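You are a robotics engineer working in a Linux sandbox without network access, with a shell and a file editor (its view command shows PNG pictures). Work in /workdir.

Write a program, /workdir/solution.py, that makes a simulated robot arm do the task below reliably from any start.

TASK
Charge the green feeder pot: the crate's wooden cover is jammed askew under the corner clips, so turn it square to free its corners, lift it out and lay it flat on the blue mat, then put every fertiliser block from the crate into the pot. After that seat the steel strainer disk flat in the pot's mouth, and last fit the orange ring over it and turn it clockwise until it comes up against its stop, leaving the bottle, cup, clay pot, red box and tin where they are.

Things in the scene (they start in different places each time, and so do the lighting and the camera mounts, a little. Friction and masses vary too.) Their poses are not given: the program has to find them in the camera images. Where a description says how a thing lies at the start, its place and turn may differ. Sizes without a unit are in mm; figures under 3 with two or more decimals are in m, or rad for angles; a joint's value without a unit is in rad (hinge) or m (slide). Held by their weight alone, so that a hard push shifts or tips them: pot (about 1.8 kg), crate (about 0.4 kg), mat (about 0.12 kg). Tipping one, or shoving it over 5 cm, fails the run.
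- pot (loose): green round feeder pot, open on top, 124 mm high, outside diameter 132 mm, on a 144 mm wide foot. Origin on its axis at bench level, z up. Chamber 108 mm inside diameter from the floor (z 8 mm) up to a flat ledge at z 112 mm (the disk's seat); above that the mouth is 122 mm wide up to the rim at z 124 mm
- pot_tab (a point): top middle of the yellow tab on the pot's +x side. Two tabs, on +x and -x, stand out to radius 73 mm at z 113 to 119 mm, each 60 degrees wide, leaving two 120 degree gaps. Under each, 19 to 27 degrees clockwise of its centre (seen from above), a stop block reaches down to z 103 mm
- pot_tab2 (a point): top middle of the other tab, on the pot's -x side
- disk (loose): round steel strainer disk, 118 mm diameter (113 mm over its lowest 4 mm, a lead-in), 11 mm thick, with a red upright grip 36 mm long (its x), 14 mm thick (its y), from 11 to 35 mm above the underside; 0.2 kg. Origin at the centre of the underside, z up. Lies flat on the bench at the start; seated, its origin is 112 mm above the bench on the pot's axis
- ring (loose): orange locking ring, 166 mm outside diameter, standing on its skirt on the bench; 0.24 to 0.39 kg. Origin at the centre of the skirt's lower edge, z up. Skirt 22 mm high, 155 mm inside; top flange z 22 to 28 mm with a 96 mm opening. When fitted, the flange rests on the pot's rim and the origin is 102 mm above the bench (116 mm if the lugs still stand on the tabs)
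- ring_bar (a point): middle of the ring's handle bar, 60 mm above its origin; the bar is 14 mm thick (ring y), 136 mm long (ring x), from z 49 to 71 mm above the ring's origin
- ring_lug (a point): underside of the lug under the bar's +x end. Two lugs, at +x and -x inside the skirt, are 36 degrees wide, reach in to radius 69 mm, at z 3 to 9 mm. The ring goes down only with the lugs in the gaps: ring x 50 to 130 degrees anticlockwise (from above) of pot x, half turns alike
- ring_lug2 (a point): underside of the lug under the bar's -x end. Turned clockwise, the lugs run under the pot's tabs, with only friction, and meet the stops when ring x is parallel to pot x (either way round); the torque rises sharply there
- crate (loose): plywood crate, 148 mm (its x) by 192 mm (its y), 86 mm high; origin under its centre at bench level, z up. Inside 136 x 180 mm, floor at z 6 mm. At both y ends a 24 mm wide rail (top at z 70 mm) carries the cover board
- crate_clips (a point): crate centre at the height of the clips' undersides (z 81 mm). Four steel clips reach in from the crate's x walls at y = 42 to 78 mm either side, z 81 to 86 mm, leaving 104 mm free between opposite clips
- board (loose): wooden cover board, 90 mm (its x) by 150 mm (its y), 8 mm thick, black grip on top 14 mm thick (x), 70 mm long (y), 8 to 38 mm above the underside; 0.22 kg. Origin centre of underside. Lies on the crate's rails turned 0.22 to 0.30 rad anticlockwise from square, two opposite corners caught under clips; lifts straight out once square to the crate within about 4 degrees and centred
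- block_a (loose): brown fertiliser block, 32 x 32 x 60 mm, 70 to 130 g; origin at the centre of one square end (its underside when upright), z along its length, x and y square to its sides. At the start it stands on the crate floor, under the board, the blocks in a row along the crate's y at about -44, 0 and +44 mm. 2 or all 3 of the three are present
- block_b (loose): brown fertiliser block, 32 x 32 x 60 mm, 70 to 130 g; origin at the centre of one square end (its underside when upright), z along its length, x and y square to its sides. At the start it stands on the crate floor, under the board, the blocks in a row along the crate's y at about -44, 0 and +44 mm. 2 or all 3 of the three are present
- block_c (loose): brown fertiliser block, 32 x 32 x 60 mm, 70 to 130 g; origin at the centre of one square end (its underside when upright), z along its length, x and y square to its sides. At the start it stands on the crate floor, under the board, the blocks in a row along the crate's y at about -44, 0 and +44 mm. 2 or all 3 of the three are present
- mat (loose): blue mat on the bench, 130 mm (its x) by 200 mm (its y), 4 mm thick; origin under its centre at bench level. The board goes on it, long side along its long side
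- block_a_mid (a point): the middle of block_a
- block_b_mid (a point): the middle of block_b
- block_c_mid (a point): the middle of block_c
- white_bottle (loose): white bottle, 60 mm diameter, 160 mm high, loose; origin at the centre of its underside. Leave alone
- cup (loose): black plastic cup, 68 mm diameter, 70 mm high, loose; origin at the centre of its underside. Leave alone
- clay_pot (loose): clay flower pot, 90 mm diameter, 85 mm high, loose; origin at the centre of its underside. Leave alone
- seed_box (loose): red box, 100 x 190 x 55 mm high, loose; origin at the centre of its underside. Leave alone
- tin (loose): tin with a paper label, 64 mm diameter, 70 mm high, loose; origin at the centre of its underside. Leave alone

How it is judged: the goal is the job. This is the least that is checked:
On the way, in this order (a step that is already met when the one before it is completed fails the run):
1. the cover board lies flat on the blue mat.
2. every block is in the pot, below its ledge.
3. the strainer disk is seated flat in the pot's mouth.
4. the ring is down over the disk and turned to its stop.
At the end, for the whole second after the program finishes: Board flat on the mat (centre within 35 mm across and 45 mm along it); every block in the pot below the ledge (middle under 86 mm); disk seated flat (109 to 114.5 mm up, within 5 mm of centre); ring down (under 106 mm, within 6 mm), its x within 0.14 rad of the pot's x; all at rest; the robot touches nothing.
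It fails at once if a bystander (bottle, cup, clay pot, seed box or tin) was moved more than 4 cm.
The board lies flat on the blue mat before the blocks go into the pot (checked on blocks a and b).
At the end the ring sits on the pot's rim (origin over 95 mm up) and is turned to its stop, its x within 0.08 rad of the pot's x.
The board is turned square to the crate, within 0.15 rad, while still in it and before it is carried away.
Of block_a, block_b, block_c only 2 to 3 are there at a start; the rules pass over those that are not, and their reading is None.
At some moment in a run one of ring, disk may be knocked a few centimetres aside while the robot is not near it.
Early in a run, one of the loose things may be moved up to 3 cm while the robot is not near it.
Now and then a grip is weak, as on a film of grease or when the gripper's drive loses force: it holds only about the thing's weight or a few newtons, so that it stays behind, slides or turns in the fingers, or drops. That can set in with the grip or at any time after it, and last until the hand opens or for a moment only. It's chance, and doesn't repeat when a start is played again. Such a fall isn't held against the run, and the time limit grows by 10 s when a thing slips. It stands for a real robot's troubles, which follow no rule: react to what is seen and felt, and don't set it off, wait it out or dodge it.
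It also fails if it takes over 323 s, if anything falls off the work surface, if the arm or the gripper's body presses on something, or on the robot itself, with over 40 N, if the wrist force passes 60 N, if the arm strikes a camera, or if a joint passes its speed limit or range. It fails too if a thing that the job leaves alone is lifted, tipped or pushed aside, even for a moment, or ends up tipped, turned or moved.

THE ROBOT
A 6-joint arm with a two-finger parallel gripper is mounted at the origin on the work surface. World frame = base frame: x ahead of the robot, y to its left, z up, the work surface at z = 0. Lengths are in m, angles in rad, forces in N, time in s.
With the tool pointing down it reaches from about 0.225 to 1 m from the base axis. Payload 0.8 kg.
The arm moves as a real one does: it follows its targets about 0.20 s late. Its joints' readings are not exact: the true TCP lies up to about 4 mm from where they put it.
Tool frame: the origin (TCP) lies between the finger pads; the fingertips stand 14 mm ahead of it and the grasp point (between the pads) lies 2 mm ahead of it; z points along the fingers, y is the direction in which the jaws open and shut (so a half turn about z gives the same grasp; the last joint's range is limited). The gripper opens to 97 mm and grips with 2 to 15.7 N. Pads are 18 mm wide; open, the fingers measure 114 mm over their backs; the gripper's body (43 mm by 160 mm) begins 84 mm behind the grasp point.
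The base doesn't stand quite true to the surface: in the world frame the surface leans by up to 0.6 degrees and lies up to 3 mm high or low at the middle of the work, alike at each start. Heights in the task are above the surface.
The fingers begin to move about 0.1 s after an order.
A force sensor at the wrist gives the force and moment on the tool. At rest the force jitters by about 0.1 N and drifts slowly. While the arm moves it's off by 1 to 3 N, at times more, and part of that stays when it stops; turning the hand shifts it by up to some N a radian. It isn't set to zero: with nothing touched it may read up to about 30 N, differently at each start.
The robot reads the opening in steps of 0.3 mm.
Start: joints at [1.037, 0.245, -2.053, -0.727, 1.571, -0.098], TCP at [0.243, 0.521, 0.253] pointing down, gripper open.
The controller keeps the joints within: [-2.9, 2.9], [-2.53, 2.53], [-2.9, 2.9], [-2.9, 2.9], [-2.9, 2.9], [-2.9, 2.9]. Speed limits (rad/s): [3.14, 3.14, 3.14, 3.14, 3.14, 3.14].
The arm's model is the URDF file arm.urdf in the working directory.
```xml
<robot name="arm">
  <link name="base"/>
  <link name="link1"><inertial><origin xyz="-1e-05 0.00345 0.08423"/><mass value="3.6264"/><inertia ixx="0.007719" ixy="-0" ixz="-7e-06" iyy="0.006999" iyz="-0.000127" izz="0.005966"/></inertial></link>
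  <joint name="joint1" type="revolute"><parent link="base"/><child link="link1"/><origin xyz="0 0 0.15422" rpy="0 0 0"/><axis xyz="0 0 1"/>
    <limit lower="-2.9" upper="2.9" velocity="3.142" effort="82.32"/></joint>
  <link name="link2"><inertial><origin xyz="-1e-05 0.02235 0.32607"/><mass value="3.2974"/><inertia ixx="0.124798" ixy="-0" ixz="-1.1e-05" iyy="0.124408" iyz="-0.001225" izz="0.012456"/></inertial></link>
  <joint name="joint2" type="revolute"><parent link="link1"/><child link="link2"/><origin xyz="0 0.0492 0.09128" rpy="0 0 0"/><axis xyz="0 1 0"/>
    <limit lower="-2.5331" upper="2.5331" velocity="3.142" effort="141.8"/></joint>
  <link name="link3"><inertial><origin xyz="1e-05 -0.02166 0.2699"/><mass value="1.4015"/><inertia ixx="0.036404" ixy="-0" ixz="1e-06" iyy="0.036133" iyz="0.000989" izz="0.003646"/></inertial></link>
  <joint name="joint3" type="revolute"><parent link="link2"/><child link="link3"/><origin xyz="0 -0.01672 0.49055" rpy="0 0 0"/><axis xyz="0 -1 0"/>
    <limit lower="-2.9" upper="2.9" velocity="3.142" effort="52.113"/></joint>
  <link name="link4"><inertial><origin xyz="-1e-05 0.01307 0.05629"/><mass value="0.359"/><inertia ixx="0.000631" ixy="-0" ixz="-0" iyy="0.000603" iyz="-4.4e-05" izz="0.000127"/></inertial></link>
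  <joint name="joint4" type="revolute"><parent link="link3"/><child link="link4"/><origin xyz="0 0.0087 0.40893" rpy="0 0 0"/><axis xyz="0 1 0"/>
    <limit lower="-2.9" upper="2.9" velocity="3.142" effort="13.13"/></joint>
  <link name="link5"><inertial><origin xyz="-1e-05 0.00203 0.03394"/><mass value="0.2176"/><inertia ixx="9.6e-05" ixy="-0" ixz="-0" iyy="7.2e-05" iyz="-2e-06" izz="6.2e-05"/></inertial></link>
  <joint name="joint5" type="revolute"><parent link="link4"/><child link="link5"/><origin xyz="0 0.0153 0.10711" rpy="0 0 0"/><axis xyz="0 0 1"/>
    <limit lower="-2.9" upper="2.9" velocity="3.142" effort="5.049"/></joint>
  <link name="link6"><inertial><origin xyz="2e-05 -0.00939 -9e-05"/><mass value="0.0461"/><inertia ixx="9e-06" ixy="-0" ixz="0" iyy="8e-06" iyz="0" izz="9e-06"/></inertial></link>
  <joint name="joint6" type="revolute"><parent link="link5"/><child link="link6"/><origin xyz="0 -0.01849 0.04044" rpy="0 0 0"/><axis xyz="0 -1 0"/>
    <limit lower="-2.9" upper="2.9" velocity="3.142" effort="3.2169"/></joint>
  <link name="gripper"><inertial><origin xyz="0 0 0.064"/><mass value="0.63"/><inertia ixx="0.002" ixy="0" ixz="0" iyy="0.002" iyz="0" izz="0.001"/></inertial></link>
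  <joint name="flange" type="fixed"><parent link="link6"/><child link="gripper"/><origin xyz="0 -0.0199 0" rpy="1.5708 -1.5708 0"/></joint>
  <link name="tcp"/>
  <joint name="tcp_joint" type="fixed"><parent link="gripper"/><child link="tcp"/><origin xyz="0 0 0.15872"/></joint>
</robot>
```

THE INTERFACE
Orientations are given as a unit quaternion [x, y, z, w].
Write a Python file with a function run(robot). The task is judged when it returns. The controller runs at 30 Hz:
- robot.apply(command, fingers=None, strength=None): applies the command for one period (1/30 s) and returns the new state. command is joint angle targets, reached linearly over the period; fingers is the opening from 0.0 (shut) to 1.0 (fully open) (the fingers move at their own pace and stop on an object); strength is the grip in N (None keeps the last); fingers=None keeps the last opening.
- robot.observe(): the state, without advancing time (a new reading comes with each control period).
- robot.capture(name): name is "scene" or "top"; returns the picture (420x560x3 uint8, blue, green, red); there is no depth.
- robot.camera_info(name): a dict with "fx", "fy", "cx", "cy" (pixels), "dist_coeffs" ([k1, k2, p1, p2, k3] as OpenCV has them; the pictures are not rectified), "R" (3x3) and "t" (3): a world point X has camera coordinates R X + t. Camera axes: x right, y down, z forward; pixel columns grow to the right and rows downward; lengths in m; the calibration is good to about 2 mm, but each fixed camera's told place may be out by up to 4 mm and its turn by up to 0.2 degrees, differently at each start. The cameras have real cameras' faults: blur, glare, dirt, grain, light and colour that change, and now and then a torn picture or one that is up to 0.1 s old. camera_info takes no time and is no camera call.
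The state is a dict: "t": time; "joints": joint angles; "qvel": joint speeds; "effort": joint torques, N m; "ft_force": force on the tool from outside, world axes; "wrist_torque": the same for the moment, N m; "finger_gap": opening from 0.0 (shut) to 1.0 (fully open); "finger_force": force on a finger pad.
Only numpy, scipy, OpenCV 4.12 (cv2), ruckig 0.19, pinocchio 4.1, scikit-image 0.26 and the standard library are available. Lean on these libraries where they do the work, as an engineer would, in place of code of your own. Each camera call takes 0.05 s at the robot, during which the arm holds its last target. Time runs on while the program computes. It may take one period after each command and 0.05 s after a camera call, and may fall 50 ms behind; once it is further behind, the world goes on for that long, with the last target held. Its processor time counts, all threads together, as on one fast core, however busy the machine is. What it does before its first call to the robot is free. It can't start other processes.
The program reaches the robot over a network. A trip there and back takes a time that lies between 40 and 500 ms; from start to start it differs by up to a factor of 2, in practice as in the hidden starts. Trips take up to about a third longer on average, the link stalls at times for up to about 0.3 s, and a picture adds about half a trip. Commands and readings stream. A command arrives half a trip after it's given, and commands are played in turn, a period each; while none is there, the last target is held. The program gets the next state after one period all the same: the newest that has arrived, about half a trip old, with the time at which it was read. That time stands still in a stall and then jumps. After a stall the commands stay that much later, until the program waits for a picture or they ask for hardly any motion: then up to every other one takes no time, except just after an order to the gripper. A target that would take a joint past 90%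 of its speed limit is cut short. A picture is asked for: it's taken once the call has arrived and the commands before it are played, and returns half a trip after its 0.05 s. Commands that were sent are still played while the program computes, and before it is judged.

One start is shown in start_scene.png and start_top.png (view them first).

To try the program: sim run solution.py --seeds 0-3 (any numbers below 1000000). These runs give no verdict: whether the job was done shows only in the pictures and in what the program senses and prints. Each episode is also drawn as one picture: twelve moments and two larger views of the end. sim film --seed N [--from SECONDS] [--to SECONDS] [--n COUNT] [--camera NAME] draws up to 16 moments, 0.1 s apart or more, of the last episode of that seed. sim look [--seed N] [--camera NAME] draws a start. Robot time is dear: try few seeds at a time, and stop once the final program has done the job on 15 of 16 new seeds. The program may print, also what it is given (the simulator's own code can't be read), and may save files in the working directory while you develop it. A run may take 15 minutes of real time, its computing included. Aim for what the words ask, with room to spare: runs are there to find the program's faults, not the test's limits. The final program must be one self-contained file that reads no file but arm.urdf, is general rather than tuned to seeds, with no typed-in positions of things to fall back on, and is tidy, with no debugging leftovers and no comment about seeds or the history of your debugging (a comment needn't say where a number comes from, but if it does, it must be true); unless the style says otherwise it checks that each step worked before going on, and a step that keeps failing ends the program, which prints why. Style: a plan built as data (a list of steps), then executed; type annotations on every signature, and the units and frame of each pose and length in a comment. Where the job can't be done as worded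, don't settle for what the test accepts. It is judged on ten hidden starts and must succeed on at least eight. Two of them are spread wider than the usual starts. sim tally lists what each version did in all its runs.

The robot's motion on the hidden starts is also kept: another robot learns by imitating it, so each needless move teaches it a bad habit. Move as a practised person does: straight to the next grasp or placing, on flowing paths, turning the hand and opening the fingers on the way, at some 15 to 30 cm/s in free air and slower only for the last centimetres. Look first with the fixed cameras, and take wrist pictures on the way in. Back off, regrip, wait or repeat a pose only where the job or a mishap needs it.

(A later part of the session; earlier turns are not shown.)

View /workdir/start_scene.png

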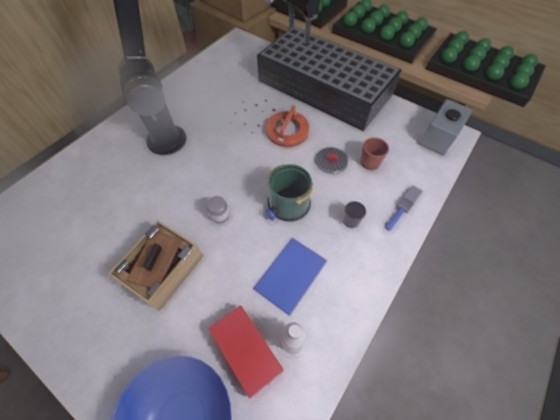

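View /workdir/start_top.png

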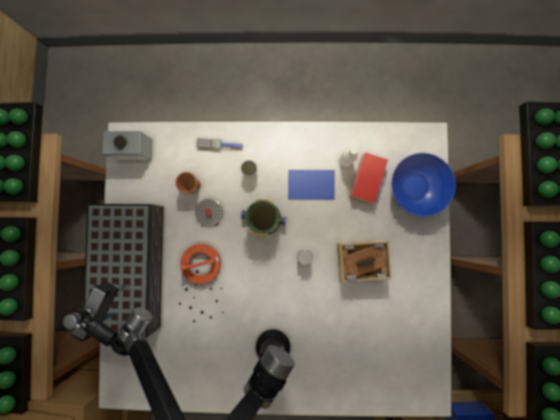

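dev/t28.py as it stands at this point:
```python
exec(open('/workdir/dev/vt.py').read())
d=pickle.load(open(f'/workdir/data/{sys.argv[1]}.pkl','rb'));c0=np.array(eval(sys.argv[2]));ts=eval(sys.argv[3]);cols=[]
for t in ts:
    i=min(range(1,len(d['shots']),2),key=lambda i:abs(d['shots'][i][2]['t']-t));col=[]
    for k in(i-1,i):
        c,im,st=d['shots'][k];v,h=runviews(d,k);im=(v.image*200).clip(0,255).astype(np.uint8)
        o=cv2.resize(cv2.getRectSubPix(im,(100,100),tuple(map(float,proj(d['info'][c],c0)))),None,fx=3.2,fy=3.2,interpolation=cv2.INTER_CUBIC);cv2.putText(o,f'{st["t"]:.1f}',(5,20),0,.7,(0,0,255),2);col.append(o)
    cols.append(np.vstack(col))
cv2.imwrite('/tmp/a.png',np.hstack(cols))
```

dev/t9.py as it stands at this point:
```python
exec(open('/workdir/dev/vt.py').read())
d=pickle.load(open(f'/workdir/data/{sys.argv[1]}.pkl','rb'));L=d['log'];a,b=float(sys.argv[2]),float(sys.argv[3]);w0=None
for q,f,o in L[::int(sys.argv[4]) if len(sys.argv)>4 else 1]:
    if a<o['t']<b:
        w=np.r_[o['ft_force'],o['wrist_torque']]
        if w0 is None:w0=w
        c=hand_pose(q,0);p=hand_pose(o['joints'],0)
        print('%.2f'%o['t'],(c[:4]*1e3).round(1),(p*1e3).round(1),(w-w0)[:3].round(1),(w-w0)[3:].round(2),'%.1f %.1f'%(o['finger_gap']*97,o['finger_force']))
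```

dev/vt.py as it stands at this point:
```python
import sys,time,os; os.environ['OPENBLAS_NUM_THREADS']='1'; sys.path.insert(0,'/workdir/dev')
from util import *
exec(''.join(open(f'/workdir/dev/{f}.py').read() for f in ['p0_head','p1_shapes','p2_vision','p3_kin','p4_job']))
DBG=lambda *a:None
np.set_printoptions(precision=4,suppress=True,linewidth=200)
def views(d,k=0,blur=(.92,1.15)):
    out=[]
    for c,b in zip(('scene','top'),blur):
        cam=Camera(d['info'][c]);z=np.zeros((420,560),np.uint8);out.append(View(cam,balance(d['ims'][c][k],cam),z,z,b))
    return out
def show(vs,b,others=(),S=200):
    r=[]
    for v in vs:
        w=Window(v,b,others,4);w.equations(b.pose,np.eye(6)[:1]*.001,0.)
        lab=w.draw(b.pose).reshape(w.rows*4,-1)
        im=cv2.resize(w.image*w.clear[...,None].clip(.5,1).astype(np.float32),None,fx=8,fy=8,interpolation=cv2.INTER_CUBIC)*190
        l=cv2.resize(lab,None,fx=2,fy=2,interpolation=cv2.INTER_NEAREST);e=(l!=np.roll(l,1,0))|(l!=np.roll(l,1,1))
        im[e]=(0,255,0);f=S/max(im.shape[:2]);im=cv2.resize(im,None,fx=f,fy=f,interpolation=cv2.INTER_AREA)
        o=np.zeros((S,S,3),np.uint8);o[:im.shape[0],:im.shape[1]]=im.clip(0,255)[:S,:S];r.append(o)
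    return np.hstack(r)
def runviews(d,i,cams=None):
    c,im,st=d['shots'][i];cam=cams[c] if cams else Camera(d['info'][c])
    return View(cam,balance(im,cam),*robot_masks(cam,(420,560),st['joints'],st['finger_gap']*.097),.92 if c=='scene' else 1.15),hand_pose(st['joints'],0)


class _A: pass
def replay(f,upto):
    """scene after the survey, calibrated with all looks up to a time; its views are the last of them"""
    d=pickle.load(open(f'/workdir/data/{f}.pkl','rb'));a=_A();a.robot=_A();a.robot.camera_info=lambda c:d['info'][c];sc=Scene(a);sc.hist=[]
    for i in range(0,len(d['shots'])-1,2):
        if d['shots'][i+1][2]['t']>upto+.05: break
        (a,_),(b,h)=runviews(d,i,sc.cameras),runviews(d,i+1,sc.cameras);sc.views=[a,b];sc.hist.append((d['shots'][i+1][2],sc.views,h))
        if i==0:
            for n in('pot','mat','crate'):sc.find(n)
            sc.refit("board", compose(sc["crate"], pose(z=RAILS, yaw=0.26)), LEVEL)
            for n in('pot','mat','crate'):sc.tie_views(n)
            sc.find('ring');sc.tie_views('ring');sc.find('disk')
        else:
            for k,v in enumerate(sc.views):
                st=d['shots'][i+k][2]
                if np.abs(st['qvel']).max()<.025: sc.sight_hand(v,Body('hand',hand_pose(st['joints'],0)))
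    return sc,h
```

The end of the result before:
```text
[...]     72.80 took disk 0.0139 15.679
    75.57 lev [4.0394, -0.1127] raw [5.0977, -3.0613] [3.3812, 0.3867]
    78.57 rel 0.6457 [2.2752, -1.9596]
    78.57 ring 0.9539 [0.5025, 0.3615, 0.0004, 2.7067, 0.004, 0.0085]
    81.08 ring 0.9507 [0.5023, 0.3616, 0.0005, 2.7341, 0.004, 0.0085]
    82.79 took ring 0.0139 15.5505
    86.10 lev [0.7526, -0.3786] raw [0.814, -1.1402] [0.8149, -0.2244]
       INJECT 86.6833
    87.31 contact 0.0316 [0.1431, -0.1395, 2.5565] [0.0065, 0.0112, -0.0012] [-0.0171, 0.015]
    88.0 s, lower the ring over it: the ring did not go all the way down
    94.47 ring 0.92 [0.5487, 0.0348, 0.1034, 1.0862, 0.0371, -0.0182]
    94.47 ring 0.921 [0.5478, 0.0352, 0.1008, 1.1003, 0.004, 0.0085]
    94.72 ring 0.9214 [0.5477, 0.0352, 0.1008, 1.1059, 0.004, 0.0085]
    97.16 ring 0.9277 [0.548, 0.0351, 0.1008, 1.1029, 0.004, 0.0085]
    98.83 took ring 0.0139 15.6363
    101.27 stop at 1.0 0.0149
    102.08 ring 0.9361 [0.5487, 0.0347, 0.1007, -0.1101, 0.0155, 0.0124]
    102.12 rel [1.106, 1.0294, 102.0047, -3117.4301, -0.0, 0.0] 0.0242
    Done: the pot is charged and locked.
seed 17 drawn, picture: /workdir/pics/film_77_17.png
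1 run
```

```bash
cd /workdir; cat > dev/pk.py <<'E'
exec(open('/workdir/dev/vt.py').read())
for f in sys.argv[1:]:
    L=pickle.load(open(f'/workdir/data/{f}.pkl','rb'))['log'];F=np.array([o['ft_force'] for _,_,o in L]);T=np.array([o['t'] for _,_,o in L])
    from scipy.ndimage import median_filter
    D=np.linalg.norm(F-median_filter(F,(121,1)),axis=1);out=[]
    for _ in range(4):
        i=D.argmax()
        if D[i]<9:break
        out.append((round(T[i],1),round(D[i]),hand_pose(L[i][2]['joints'],0)[:3].round(3).tolist()));D[max(0,i-45):i+45]=0
    print(f,out)
E
python dev/pk.py g17 g15 g16; python dev/t9.py g17 52 56 5; python dev/t28.py g17 "(.548,.035,.09)" "(42.7,47.5,55.7,59.8,71.1)"
```

View /tmp/a.png

```text
g17 [(np.float64(11.3), 51, [0.682, -0.186, 0.051]), (np.float64(8.6), 10, [0.432, -0.296, 0.096])]
g15 [(np.float64(57.2), 15, [0.408, 0.058, 0.044]), (np.float64(69.4), 12, [0.482, 0.143, 0.048])]
g16 [(np.float64(38.6), 25, [0.59, 0.028, 0.153]), (np.float64(43.2), 15, [0.59, 0.028, 0.153]), (np.float64(49.2), 13, [0.592, 0.03, 0.157]), (np.float64(35.8), 12, [0.588, 0.028, 0.154])]
52.04 [  531.7    13.9   108.8 -2281.7] [  531.7    13.9   115.9 -2281.6     2.8     8.8] [0. 0. 0.] [0. 0. 0.] 32.7 15.3
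52.20 [  531.7    13.9   105.5 -2281.7] [  531.7    13.9   112.8 -2281.6     2.8     8.7] [0.2 0.6 0.1] [-0.02  0.02 -0.  ] 32.7 15.3
52.35 [  531.7    13.9   102.2 -2281.7] [  531.7    13.9   109.8 -2281.6     2.8     8.7] [-0.   0.3  0.4] [-0.  0.  0.] 32.7 15.3
52.53 [  531.7    13.9    98.8 -2281.7] [  531.7    13.9   106.1 -2281.6     2.8     8.7] [ 0.1 -0.   0.6] [ 0.   -0.    0.01] 32.7 15.3
52.69 [  531.7    13.9    95.5 -2281.7] [  531.7    14.    102.9 -2281.6     3.2     8.7] [0.2 0.  0.7] [ 0.01  0.01 -0.01] 32.7 15.3
52.87 [  531.7    13.9    92.1 -2281.7] [  531.7    14.     99.4 -2281.6     3.1     8.6] [-0.   0.4  0.6] [-0.01  0.02 -0.02] 32.7 15.3
53.03 [  531.7    13.9    88.8 -2281.7] [  531.7    14.     96.1 -2281.6     3.1     8.7] [ 0.2 -0.1  0.4] [-0.01  0.02 -0.01] 32.7 15.3
53.20 [  531.7    13.9    85.4 -2281.7] [  531.7    14.     92.7 -2281.6     3.2     8.7] [0.3 0.5 0.8] [-0.01  0.03 -0.02] 32.7 15.3
53.36 [  531.7    13.9    82.1 -2281.7] [  531.7    14.     89.6 -2281.6     3.1     8.7] [-0.1  0.1  0.5] [0.01 0.01 0.01] 32.7 15.3
53.54 [  531.7    13.9    78.8 -2281.7] [  531.7    14.     85.9 -2281.6     3.1     8.7] [-0.2  0.5  0.6] [0.01 0.01 0.  ] 32.7 15.3
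53.70 [  531.7    13.9    75.4 -2281.7] [  531.7    14.     82.7 -2281.6     3.1     8.7] [0.  0.6 0.3] [-0.02  0.02 -0.02] 32.7 15.3
53.87 [  531.7    13.9    72.1 -2281.7] [  531.7    14.     79.4 -2281.6     3.2     8.6] [0.2 0.5 0.4] [-0.02  0.02 -0.01] 32.7 15.3
54.04 [  531.7    13.9    68.7 -2281.7] [  531.7    14.     75.9 -2281.6     3.2     8.6] [-0.1  0.5  0.9] [-0.    0.02  0.01] 32.7 15.3
54.20 [  531.7    13.9    65.4 -2281.7] [  531.7    14.     72.7 -2281.6     3.1     8.7] [-0.3  0.4  0.5] [-0.01  0.02 -0.02] 32.7 15.3
54.37 [  531.7    13.9    62.1 -2281.7] [  531.7    14.     69.3 -2281.6     3.1     8.7] [0.4 0.3 0.2] [-0.01  0.03 -0.01] 32.7 15.3
54.53 [  531.7    13.9    58.7 -2281.7] [  531.7    14.     66.  -2281.6     3.2     8.6] [-0.1  0.3  0.5] [0.   0.02 0.  ] 32.7 15.3
54.70 [  531.7    13.9    55.8 -2281.7] [  531.7    14.     62.7 -2281.6     3.2     8.6] [-0.   0.3  0.6] [-0.03  0.02 -0.01] 32.7 15.3
54.87 [  531.7    13.9    54.8 -2281.7] [  531.7    14.     59.3 -2281.6     3.1     8.7] [ 0.6  0.1 -0. ] [-0.01  0.02 -0.01] 32.7 15.3
55.03 [  531.7    13.9    54.7 -2281.7] [  531.6    14.     56.4 -2281.6     3.2     8.9] [-0.2 -0.1  0.2] [-0.01  0.   -0.  ] 32.7 15.3
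55.83 [  531.7    13.9    54.8 -2281.7] [  531.8    13.9    54.9 -2281.6     2.7     8. ] [-0.2  0.3  1.4] [-0.01  0.02 -0.01] 40.1 0.0
```

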